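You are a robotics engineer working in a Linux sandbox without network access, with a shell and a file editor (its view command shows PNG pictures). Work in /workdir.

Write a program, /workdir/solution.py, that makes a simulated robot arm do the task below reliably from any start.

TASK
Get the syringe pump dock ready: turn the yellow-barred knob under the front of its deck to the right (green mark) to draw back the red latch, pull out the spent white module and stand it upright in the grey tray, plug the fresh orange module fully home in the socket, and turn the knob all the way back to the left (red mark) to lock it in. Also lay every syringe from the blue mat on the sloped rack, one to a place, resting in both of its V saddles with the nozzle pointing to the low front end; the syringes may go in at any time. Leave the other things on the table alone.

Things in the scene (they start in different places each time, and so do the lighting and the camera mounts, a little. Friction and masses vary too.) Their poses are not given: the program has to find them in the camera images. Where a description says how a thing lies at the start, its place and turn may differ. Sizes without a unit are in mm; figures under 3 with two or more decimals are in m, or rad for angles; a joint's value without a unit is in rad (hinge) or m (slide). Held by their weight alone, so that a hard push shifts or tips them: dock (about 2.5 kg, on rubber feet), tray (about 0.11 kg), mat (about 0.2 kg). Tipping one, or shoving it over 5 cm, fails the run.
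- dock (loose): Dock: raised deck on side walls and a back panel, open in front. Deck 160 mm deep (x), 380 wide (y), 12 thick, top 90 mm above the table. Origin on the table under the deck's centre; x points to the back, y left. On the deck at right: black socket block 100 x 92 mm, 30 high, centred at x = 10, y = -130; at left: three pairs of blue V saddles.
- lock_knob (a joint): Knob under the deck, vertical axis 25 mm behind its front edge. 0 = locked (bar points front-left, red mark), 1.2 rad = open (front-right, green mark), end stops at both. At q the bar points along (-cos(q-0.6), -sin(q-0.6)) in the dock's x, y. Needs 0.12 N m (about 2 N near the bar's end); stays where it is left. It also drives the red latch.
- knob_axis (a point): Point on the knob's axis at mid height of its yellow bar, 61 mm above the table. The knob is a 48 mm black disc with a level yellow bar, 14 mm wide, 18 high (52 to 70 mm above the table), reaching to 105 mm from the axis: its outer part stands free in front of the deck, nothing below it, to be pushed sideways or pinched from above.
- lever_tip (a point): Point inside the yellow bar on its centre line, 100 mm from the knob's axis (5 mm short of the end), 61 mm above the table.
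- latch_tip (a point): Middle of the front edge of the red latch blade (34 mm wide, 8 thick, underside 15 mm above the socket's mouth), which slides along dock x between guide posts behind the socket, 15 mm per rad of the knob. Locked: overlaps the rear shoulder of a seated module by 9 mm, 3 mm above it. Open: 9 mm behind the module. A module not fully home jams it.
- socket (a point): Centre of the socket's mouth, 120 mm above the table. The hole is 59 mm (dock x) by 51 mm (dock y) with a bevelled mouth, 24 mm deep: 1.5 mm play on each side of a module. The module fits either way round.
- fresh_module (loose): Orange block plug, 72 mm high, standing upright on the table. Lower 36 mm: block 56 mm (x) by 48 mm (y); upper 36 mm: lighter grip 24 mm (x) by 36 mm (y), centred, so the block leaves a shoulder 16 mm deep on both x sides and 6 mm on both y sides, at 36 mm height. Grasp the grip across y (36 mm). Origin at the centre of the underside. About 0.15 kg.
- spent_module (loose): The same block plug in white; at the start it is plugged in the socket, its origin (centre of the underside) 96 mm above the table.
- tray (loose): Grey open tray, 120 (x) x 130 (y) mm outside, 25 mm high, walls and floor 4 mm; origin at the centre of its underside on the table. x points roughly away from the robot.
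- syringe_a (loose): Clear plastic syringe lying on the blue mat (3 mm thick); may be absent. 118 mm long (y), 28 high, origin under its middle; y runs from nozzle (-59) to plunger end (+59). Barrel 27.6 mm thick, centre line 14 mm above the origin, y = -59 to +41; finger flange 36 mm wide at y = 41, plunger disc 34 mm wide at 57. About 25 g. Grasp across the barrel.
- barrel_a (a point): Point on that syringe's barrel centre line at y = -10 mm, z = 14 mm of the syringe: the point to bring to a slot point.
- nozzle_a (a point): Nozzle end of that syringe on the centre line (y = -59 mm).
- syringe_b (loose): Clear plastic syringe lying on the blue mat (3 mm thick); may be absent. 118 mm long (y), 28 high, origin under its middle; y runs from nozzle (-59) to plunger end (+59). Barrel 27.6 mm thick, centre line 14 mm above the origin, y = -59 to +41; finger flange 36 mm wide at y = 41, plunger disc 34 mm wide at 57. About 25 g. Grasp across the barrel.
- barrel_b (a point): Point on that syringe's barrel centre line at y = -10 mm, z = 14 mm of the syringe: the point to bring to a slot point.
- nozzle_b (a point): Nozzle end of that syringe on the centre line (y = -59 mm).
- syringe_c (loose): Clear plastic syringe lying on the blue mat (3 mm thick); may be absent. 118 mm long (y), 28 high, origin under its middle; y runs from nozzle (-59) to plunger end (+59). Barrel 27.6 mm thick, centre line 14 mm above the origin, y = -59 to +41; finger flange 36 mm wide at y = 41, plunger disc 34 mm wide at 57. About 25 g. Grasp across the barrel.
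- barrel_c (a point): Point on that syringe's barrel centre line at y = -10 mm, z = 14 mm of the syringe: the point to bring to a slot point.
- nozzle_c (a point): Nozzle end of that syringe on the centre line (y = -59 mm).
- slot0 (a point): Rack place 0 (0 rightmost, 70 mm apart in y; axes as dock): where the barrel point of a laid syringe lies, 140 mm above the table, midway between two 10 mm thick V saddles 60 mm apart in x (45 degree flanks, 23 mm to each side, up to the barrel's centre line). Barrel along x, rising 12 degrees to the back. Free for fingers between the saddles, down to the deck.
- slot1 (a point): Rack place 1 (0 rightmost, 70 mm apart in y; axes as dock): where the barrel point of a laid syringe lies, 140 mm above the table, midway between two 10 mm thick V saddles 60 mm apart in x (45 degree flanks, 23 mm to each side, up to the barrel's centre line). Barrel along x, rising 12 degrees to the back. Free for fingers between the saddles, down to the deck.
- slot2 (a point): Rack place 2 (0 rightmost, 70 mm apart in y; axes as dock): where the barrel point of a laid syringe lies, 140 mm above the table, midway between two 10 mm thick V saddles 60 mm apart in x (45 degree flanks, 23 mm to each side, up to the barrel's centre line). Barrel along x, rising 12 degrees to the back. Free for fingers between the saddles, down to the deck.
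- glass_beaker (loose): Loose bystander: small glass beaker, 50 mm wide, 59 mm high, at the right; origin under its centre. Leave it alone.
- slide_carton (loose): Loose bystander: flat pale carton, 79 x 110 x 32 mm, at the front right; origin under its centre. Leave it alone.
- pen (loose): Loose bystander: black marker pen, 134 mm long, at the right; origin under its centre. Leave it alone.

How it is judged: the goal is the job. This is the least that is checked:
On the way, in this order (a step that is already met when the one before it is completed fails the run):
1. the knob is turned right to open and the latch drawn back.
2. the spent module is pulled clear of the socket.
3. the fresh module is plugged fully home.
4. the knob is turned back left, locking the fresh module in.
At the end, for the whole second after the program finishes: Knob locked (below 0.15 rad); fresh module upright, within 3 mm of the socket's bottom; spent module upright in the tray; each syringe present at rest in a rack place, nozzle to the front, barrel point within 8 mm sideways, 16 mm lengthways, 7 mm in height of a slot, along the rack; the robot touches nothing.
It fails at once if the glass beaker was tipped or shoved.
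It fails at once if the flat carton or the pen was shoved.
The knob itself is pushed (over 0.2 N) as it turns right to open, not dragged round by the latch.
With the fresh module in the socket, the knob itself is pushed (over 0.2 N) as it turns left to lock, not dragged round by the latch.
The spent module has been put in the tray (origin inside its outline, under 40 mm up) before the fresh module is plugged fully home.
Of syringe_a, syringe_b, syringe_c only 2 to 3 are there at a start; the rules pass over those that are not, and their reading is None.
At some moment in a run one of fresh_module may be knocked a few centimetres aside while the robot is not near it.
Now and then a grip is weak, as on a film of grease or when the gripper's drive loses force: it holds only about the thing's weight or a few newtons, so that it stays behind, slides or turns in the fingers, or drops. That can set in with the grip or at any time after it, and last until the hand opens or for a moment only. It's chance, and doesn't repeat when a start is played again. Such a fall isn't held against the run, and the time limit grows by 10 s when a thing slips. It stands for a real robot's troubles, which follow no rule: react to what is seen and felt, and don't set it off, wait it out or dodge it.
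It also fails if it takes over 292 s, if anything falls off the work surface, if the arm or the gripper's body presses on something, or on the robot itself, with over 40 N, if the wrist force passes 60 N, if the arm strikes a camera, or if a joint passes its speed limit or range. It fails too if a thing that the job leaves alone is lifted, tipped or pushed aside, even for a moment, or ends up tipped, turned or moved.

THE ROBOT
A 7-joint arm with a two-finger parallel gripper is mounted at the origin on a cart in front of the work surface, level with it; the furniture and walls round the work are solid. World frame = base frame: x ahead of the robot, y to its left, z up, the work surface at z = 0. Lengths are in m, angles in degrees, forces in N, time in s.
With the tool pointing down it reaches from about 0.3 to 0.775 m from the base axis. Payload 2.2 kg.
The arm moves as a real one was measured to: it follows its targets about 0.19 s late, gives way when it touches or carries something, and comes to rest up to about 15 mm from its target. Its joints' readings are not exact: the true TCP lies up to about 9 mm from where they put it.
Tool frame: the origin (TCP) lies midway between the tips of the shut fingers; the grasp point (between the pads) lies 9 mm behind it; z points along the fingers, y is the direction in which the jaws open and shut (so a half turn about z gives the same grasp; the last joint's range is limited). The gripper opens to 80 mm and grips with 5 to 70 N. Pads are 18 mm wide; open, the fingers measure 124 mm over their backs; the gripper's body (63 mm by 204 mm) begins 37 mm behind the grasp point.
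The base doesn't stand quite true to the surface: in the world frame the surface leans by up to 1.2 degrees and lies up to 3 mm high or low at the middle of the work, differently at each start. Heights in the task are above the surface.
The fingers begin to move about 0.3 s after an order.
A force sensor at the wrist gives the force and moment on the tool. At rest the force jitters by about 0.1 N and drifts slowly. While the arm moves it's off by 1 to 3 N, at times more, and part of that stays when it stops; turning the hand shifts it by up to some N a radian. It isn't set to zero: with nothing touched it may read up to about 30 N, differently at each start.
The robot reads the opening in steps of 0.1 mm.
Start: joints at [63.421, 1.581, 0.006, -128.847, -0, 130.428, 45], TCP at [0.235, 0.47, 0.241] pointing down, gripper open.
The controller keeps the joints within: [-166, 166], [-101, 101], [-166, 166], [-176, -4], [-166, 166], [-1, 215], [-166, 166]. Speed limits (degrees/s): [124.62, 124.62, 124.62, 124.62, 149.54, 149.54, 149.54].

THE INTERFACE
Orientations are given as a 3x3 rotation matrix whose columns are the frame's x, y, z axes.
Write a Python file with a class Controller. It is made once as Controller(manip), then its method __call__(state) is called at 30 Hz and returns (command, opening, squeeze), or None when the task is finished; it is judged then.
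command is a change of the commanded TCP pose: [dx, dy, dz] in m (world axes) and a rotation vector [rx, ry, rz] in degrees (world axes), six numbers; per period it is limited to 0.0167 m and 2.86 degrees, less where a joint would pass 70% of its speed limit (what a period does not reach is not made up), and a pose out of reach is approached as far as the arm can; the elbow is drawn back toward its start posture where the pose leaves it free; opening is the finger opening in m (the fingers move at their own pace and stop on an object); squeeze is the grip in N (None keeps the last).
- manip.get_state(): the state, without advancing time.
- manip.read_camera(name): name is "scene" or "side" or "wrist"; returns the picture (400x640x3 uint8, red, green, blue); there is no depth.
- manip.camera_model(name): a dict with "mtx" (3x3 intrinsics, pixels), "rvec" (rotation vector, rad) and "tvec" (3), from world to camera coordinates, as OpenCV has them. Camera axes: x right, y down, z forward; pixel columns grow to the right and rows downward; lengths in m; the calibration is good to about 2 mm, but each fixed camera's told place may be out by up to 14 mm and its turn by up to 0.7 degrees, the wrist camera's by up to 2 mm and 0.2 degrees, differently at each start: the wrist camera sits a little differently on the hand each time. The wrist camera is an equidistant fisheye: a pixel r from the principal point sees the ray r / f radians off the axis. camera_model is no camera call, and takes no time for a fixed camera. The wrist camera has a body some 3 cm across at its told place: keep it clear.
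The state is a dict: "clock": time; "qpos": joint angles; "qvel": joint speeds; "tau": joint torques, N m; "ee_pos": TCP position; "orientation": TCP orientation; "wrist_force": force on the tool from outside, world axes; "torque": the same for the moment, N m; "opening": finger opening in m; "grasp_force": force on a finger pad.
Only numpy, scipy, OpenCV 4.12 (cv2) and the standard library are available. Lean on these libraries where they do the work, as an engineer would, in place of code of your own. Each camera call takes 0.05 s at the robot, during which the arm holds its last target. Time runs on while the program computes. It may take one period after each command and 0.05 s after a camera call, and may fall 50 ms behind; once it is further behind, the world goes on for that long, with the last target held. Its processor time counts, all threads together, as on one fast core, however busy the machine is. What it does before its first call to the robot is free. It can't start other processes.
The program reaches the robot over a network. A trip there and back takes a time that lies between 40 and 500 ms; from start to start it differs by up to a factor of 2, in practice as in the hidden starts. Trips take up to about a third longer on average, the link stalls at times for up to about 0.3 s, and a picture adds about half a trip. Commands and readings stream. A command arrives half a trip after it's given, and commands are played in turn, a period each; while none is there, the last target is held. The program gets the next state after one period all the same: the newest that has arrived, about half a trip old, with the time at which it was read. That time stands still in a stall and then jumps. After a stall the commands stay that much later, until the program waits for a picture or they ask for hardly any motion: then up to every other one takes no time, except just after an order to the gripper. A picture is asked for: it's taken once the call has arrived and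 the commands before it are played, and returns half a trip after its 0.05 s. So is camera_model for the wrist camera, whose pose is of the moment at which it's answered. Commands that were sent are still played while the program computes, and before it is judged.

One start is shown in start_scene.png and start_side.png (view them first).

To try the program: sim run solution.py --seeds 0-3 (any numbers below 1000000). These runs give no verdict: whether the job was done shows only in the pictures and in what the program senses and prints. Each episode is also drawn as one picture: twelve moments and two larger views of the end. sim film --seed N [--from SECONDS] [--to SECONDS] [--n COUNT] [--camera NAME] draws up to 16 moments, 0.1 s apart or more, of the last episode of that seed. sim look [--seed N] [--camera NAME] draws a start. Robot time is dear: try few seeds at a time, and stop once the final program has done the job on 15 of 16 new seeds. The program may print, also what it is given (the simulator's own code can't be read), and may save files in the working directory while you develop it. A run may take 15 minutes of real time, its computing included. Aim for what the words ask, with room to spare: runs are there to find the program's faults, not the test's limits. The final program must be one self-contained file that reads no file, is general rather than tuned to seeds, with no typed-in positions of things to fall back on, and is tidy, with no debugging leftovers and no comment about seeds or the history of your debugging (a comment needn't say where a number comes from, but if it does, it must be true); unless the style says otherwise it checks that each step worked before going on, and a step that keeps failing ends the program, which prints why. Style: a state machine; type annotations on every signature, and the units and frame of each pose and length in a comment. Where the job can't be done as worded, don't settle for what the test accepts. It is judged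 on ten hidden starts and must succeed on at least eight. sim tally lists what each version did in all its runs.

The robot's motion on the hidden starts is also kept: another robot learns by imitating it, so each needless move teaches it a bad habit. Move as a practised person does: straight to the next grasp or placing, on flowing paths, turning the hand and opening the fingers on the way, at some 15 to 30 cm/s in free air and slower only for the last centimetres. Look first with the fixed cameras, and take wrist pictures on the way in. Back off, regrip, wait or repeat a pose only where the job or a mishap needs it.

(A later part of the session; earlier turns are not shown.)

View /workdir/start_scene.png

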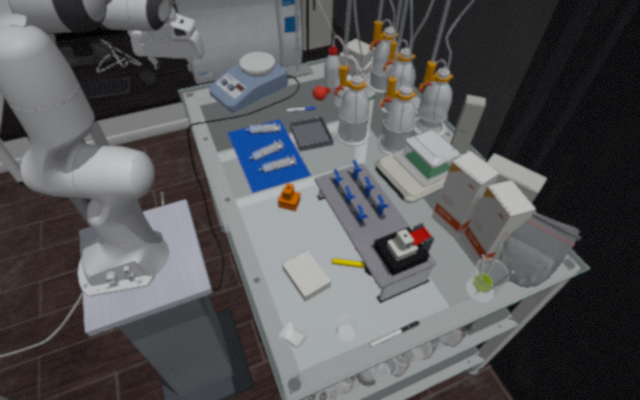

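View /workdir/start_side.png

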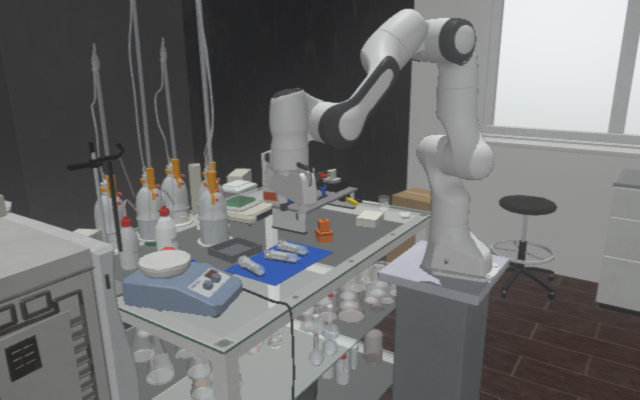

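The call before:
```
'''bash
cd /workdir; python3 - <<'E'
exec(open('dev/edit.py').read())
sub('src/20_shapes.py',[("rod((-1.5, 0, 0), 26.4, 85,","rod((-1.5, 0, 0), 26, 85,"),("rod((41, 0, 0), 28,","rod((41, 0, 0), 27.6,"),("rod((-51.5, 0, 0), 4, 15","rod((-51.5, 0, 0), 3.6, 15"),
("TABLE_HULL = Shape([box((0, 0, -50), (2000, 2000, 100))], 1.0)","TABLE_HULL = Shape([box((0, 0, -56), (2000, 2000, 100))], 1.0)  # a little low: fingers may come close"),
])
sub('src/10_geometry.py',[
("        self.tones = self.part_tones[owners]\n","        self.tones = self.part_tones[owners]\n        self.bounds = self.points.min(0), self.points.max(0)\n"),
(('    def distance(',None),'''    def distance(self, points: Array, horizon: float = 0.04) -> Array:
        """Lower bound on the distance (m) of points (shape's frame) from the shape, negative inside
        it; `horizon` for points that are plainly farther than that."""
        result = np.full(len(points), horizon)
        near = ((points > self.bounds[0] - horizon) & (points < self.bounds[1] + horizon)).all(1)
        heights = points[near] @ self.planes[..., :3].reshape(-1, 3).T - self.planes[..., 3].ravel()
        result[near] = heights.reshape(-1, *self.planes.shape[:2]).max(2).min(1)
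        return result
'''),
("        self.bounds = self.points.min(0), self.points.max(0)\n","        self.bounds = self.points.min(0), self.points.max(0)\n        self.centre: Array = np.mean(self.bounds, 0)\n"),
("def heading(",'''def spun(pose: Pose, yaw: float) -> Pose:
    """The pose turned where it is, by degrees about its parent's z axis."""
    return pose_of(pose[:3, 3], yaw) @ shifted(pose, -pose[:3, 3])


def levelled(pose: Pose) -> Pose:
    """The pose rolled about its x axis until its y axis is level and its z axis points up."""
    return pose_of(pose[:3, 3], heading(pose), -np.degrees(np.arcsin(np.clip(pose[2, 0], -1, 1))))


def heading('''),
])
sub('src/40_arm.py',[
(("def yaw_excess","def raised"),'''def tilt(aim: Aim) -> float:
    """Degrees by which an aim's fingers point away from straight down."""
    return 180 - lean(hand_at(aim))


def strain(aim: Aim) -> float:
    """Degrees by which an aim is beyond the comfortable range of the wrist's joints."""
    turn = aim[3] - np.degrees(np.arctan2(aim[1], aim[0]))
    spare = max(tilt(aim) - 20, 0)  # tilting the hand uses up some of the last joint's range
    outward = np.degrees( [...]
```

View /workdir/data/z.png

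View /workdir/data/z2.png

```text
seed 1: ran (141.19 s, 14.83 s of it while the program computed)
  peaks (forces smoothed over 0.04 s; joint_speed as a share of its limit): {'wrist_N': 11.36, 'joint_speed': 0.44}
  printed:
      0.0 s  SURVEY
      4.5 s  OPEN_KNOB
      7.3 s  PICK_SPENT
     11.1 s  STOW_SPENT
           spent module [ -5.97   0.97   4.34  -0.47  -0.02 178.68] knob 1.18
     17.9 s  PICK_FRESH
     22.0 s  PLUG_FRESH
           fresh module [ 0.22 -1.47 -0.22  0.12  0.67 -0.  ] knob 1.18
     30.0 s  LOCK_KNOB
     33.9 s  PICK_SYRINGE
     39.2 s  LAY_SYRINGE
           syringe 2 [ 1.13 -1.39  3.38 -0.55  0.03 -0.14] knob -0.02
     44.2 s  syringe 2: it is not where it was expected
     44.2 s  RECOVER
     45.1 s  SEARCH
     57.5 s  PICK_SYRINGE
     60.1 s  syringe 2: it is not where it was expected
     60.1 s  RECOVER
     61.2 s  SEARCH
     73.2 s  PICK_SYRINGE
     75.9 s  syringe 2: it is not where it was expected
     75.9 s  RECOVER
     76.9 s  SEARCH
     89.5 s  PICK_SYRINGE
     92.0 s  syringe 2: it is not where it was expected
     92.0 s  RECOVER
     93.0 s  SEARCH
    105.1 s  PICK_SYRINGE
    107.7 s  syringe 2: it is not where it was expected
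    107.7 s  RECOVER
    108.7 s  SEARCH
    120.9 s  PICK_SYRINGE
    123.4 s  syringe 2: it is not where it was expected
    123.4 s  RECOVER
    124.4 s  SEARCH
    137.0 s  PICK_SYRINGE
    139.7 s  syringe 2: it is not where it was expected
    139.7 s  giving up: PICK_SYRINGE keeps failing
    139.7 s  FAILED
    log /workdir/data/run_217590320_2565.pkl
seed 1 drawn, picture: /workdir/pics/film_6_1.png
1 run
0 t=0.0 qv=0 DOCK 0.95 [ 583.73 -163.14   -0.29] [7.48 0.15 0.02] d [-1.43  0.72 -0.29  0.02  0.15 -2.51]
0 t=0.0 qv=0 TRAY 0.86 [629.18 272.1   -0.47] [-8.45  0.02  0.05] d [-0.82 -0.02 -0.18  0.05  0.02 -0.45]
0 t=0.0 qv=0 FRESH 0.85 [441.88  62.71  -0.11] [168.16  -0.02   0.01] d [ 0.4  -3.36 -0.11  0.01 -0.02  3.14]
0 t=0.0 qv=0 SYRINGE 0.95 [454.44 262.35  16.92] [-16.55  -0.03   0.  ] d [-0.75 -2.61 -0.08  0.01 -0.03 11.06]
1 t=4.5 qv=7 DOCK 0.81 [ 584.65 -167.95    3.01] [ 7.94  0.08 -0.69] d [ 0.28 -4.89  3.31 -0.7  -0.08  0.46]
3 t=9.3 qv=1 DOCK 0.80 [ 583.96 -169.86    1.38] [ 7.92  0.13 -0.87] d [-0.95 -1.78 -1.66 -0.18  0.05 -0.02]
3 t=9.3 qv=1 SPENT 0.95 [ 611.78 -295.58   99.03] [ 7.44  0.31 -0.67] d [ 0.02  0.18 -0.28  0.2   0.19 -0.47]
4 t=15.8 qv=4 SPENT 0.74 [617.37 263.54  58.56] [171.01  -0.38   0.91] d [-0.98  0.66 -0.85 -0.14  0.11  0.16]
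4 t=15.8 qv=4 TRAY 0.70 [635.1  273.04   0.25] [-8.01 -0.01 -0.11] d [ 1.02 -0.16  2.48  0.57  0.09 -2.55]
5 t=17.9 qv=2 SPENT 0.82 [629.32 274.84   4.58] [171.6    0.31   0.1 ] d [ 0.65  1.13 -0.84  0.18  0.14 -0.39]
6 t=17.9 qv=2 FRESH 0.85 [441.85  62.58  -0.1 ] [168.28  -0.02   0.01] d [ 0.47 -3.31 -0.1   0.01 -0.02  3.27]
7 t=20.3 qv=0 FRESH 0.93 [444.03  58.7    3.81] [170.49   0.58   0.48] d [-1.05 -1.11  5.92 -0.39  0.43  2.19]
8 t=26.6 qv=3 FRESH 0.96 [ 609.73 -293.67  138.98] [ 8.91  0.54 -1.09] d [ 0.31  0.66 -0.89 -0.12 -0.38  0.11]
8 t=26.6 qv=3 DOCK 0.81 [ 583.44 -169.64    1.16] [ 7.99  0.29 -0.85] d [-0.48  0.3  -0.21  0.02  0.16  0.08]
9 t=30.0 qv=1 DOCK 0.75 [ 583.71 -169.03    1.2 ] [ 8.07  0.17 -0.78] d [ 0.35  0.57  0.04  0.06 -0.12  0.08]
9 t=30.0 qv=1 FRESH 0.85 [ 612.39 -296.41   98.73] [ 8.06  0.85 -0.67] d [-1.96  0.48  1.63  0.26  0.79  0.02]
11 t=37.3 qv=3 SYRINGE 1.00 [455.52 262.23  21.62] [-14.43  -0.26  -0.64] d [-1.16  4.49  6.84  0.02 -0.07  2.1 ]
12 t=42.4 qv=2 SYRINGE 0.49 [568.93 -96.46 193.86] [  8.35 -11.1   -1.84] d [  0.49   0.28   1.52  -0.02 -10.07   0.13]
12 t=42.4 qv=2 DOCK 0.80 [ 586.03 -167.57    3.97] [ 7.86  0.18 -0.68] d [ 2.49  1.08  2.8   0.11  0.01 -0.21]
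13 t=44.2 qv=1 DOCK 0.77 [ 586.08 -166.28    3.44] [ 7.99  0.09 -0.62] d [ 0.23  1.29 -0.52  0.05 -0.09  0.12]
13 t=44.2 qv=1 SYRINGE 0.59 [586.07 -94.54 148.29] [  8.37 -10.99  -1.44] d [-0.45  0.85  0.12 -0.2   0.87  0.4 ]
14 t=46.5 qv=1 SYRINGE 0.72 [579.95 -94.21 128.47] [ 9.15 -1.63 -7.34] d [ 2.87 -2.83 20.79 -7.32 -1.57 -0.95]
15 t=47.4 qv=0 SYRINGE 0.73 [579.7  -94.2  127.64] [ 9.18 -0.97  4.32] d [ 2.92 -2.79 19.96  4.29 -1.   -0.78]
16 t=49.5 qv=1 SYRINGE 1.00 [427.29 171.78  22.76] [-40.34  -1.06   7.14] d [ 6.19 -5.83  6.77  7.18 -0.45  9.66]
17 t=52.4 qv=4 SYRINGE 0.59 [ 593.49 -419.97  116.36] [  3.37  -7.31 -19.59] d [  0.4   -8.48 -28.91 -19.24  -7.77   2.08]
18 t=55.9 qv=6 SYRINGE 1.00 [426.3  175.06  19.82] [-40.56   0.08  -4.12] d [ 1.27  1.4   5.55 -4.1   0.1  -0.56]
19 t=57.5 qv=3 SYRINGE 0.46 [728.97 226.94  27.8 ] [111.98  -1.13   1.33] d [ 3.43  5.28 14.2   1.35 -1.1   1.98]
20 t=60.1 qv=1 DOCK 0.80 [ 586.63 -166.65    3.37] [ 7.94  0.09 -0.59] d [ 0.49 -0.45 -0.08  0.03  0.   -0.05]
20 t=60.1 qv=1 SYRINGE 0.53 [575.4  -94.31 128.07] [ 8.61 -2.52 -9.27] d [ -0.31  -0.03   0.44 -13.54  -1.52  -0.63]
21 t=62.2 qv=1 SYRINGE 0.68 [577.91 -94.16 125.35] [ 9.34 -1.1  -1.83] d [ 2.98 -1.7  17.73 -1.83 -1.08 -0.67]
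22 t=63.3 qv=1 SYRINGE 0.63 [597.9  -92.49 142.53] [10.87  3.17 10.36] d [-1.56  0.11 -0.11 10.28  3.23  0.57]
23 t=65.4 qv=0 SYRINGE 1.00 [427.26 171.89  22.59] [-40.33  -0.91   8.67] d [ 6.1  -5.79  6.55  8.69 -0.17  9.67]
24 t=68.2 qv=4 SYRINGE 0.77 [ 581.11 -309.05   -0.91] [-82.12 -10.3    1.45] d [  3.99   9.57 -21.02   1.25 -10.27  -1.98]
25 t=71.5 qv=6 SYRINGE 1.00 [426.67 175.26  20.79] [-40.69   0.14  -8.91] d [ 1.42  1.78  6.39 -8.86  0.19 -0.68]
26 t=73.2 qv=3 SYRINGE 0.53 [650.02 316.19  29.96] [174.75 -16.49  -7.06] d [ -0.68   4.27  16.21  -6.29 -16.66   3.67]
27 t=75.9 qv=0 DOCK 0.79 [ 586.4  -166.97    3.32] [ 7.92  0.12 -0.61] d [-0.27 -0.28 -0.05 -0.02  0.02 -0.02]
27 t=75.9 qv=0 SYRINGE 0.51 [575.91 -94.95 128.68] [ 9.06 -2.91 -0.48] d [-0.07 -0.89  3.31  1.33 -1.8  -0.31]
28 t=78.0 qv=1 SYRINGE 0.63 [578.19 -93.82 126.08] [ 9.44 -1.06 -4.37] d [ 2.67 -1.32 18.53 -4.35 -1.03 -0.6 ]
29 t=79.1 qv=1 SYRINGE 0.67 [578.43 -93.74 126.18] [ 9.54 -1.24 -2.17] d [ 3.92 -1.8  18.6  -2.16 -1.23 -0.48]
30 t=81.2 qv=0 SYRINGE 1.00 [427.08 171.8   22.46] [-40.25  -0.92   3.9 ] d [ 8.74 -3.72  6.49  3.88 -0.92 -0.22]
31 t=84.5 qv=4 SYRINGE 0.60 [ 599.63 -404.23  154.77] [ 0.02  1.75 -0.34] d [ 2.93  5.94  9.6  -0.49  1.71  9.97]
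32 t=87.8 qv=6 SYRINGE 1.00 [426.54 175.17  20.35] [-40.59   0.01  -6.75] d [-0.22  3.56  6.07 -6.71  0.04 -0.59]
33 t=89.5 qv=3 SYRINGE 0.44 [650.6  318.47  24.24] [177.42 -16.19  19.59] d [  2.     4.55  10.7   18.99 -16.38   0.23]
34 t=92.0 qv=0 DOCK 0.80 [ 586.48 -166.88    3.3 ] [ 7.93  0.11 -0.61] d [ 0.09  0.08 -0.02  0.   -0.01  0.01]
34 t=92.0 qv=0 SYRINGE 0.52 [576.02 -93.46 129.64] [ 10.03  -3.75 -21.37] d [ -2.25   0.54   3.54 -19.09  -2.56  -0.04]
35 t=94.1 qv=1 SYRINGE 0.67 [578.05 -94.34 125.16] [ 9.37 -0.53  7.73] d [ 1.84 -2.13 17.63  7.69 -0.57 -0.59]
36 t=95.2 qv=1 SYRINGE 0.67 [580.17 -93.13 128.64] [-173.67   24.33    1.12] d [-0.3   3.17 21.08  1.87 24.16 -3.83]
37 t=97.2 qv=0 SYRINGE 1.00 [427.04 171.99  22.32] [-40.31  -0.78   3.58] d [ 8.6  -3.61  6.37  3.56 -0.79 -0.29]
38 t=100.1 qv=4 SYRINGE 0.48 [ 593.45 -406.82  148.2 ] [-4.06  8.32  9.43] d [-0.35  2.65  3.08  8.93  8.73  5.2 ]
39 t=103.5 qv=6 SYRINGE 1.00 [426.64 175.22  20.54] [-40.66   0.2   -8.66] d [-0.17  3.66  6.28 -8.61  0.25 -0.64]
40 t=105.1 qv=3 SYRINGE 0.52 [657.88 278.41   1.33] [-22.74  -4.37  -9.72] d [ -2.11  -0.77 -12.21  -9.38  -4.94   6.83]
41 t=107.7 qv=0 DOCK 0.80 [ 586.45 -166.87    3.26] [ 7.92  0.12 -0.6 ] d [-0.03  0.01 -0.04  0.01  0.01 -0.01]
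41 t=107.7 qv=0 SYRINGE 0.54 [575.31 -93.73 129.01] [ 8.42 -3.13 -4.98] d [ -0.59   1.23   3.72 -12.68  -2.62  -0.88]
42 t=109.7 qv=1 SYRINGE 0.66 [577.83 -94.13 125.21] [ 9.26 -0.99  6.73] d [ 2.15 -1.39 17.7   6.69 -1.03 -0.67]
43 t=110.8 qv=1 SYRINGE 0.68 [578.54 -93.66 126.46] [ 9.57 -1.39 -9.04] d [ 3.99 -1.83 18.93 -8.99 -1.34 -0.54]
44 t=112.8 qv=0 SYRINGE 1.00 [427.18 171.95  22.5 ] [-40.37  -1.     7.94] d [ 8.73 -3.54  6.52  7.9  -1.02 -0.3 ]
45 t=115.7 qv=4 SYRINGE 0.74 [ 581.21 -308.97    1.61] [-82.12 -10.59   0.74] d [  3.77   9.93 -18.46   0.54 -10.55  -2.04]
46 t=119.1 qv=5 SYRINGE 1.00 [426.7  175.19  20.64] [-40.71   0.29  -8.38] d [-0.11  3.67  6.32 -8.33  0.34 -0.69]
47 t=120.9 qv=3 SYRINGE 0.47 [729.16 226.85  28.9 ] [113.36  -3.31  -1.94] d [ 3.28  5.12 15.33 -1.84 -3.35  3.28]
48 t=123.4 qv=0 DOCK 0.79 [ 586.49 -166.9     3.32] [ 7.93  0.11 -0.61] d [ 0.04 -0.03  0.06 -0.02 -0.02  0.  ]
48 t=123.4 qv=0 SYRINGE 0.50 [576.59 -94.43 130.03] [ 8.62 -3.83 10.36] d [ 0.34  0.63  3.71 19.25 -2.45 -0.92]
49 t=125.5 qv=1 SYRINGE 0.62 [598.49 -93.79 142.99] [ 8.87  2.81 -0.29] d [-0.    1.22  0.45 -0.51  2.76  8.83]
50 t=126.7 qv=1 SYRINGE 0.69 [578.59 -93.99 126.24] [ 9.43 -1.09 -1.09] d [ 3.95 -2.13 18.67 -1.09 -1.08 -0.57]
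51 t=128.8 qv=0 SYRINGE 1.00 [427.37 171.99  22.52] [-40.3   -1.04   2.3 ] d [ 8.84 -3.39  6.59  2.29 -1.04 -0.28]
52 t=131.7 qv=4 SYRINGE 0.74 [ 580.52 -309.11    0.45] [-82.13 -10.42   1.49] d [  3.75   9.18 -19.7    1.29 -10.39  -1.98]
53 t=135.4 qv=5 SYRINGE 1.00 [426.82 175.51  21.59] [-40.17  -1.02   0.72] d [-2.53  1.98  7.37  0.8  -0.95  9.78]
54 t=137.0 qv=3 SYRINGE 0.44 [716.18 268.97  -5.47] [ 83.17 -10.27  -7.85] d [ -4.67   3.15 -18.99  -7.51 -10.42   2.44]
55 t=139.7 qv=0 DOCK 0.80 [ 586.52 -166.77    3.37] [ 7.94  0.11 -0.61] d [0.04 0.13 0.05 0.01 0.   0.01]
55 t=139.7 qv=0 SYRINGE 0.45 [575.76 -93.36 129.22] [  9.78  -3.08 -15.23] d [ -2.63   1.03   3.06 -14.05  -2.01   0.06]
trip 0 slow ticks [(0.0, 0.42), (11.1, 0.17), (17.7, 0.1), (42.0, 0.33), (44.0, 0.21), (46.3, 0.72), (47.3, 0.85), (49.4, 0.91), (52.2, 0.85), (55.7, 0.34), (57.4, 0.34), (59.9, 0.29), (62.1, 0.78), (63.2, 0.8), (65.2, 0.85), (68.0, 0.93), (71.4, 0.34), (73.1, 0.35), (75.7, 0.23), (77.9, 0.83), (79.0, 0.81), (81.1, 0.94), (84.2, 0.88), (87.7, 0.32), (89.3, 0.38), (91.9, 0.26), (94.0, 0.82), (95.1, 0.76), (97.1, 0.96), (100.0, 0.95), (103.4, 0.36), (105.0, 0.38), (107.5, 0.22), (109.6, 0.81), (110.7, 0.79), (112.7, 1.03), (115.6, 0.99), (119.0, 0.36), (120.7, 0.38), (123.3, 0.24), (125.4, 0.87), (126.5, 0.73), (128.6, 0.9), (131.5, 0.81), (135.1, 0.37), (136.9, 0.37), (139.4, 0.25)]

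real	6m14.583s
user	0m0.043s
sys	0m0.002s
```

```text
read_image /workdir/data/z.png failed: ret.returncode=1, ret.stderr=b'convert: the picture is 1920x4200 pixels; each side may be at most 4096\n'
```

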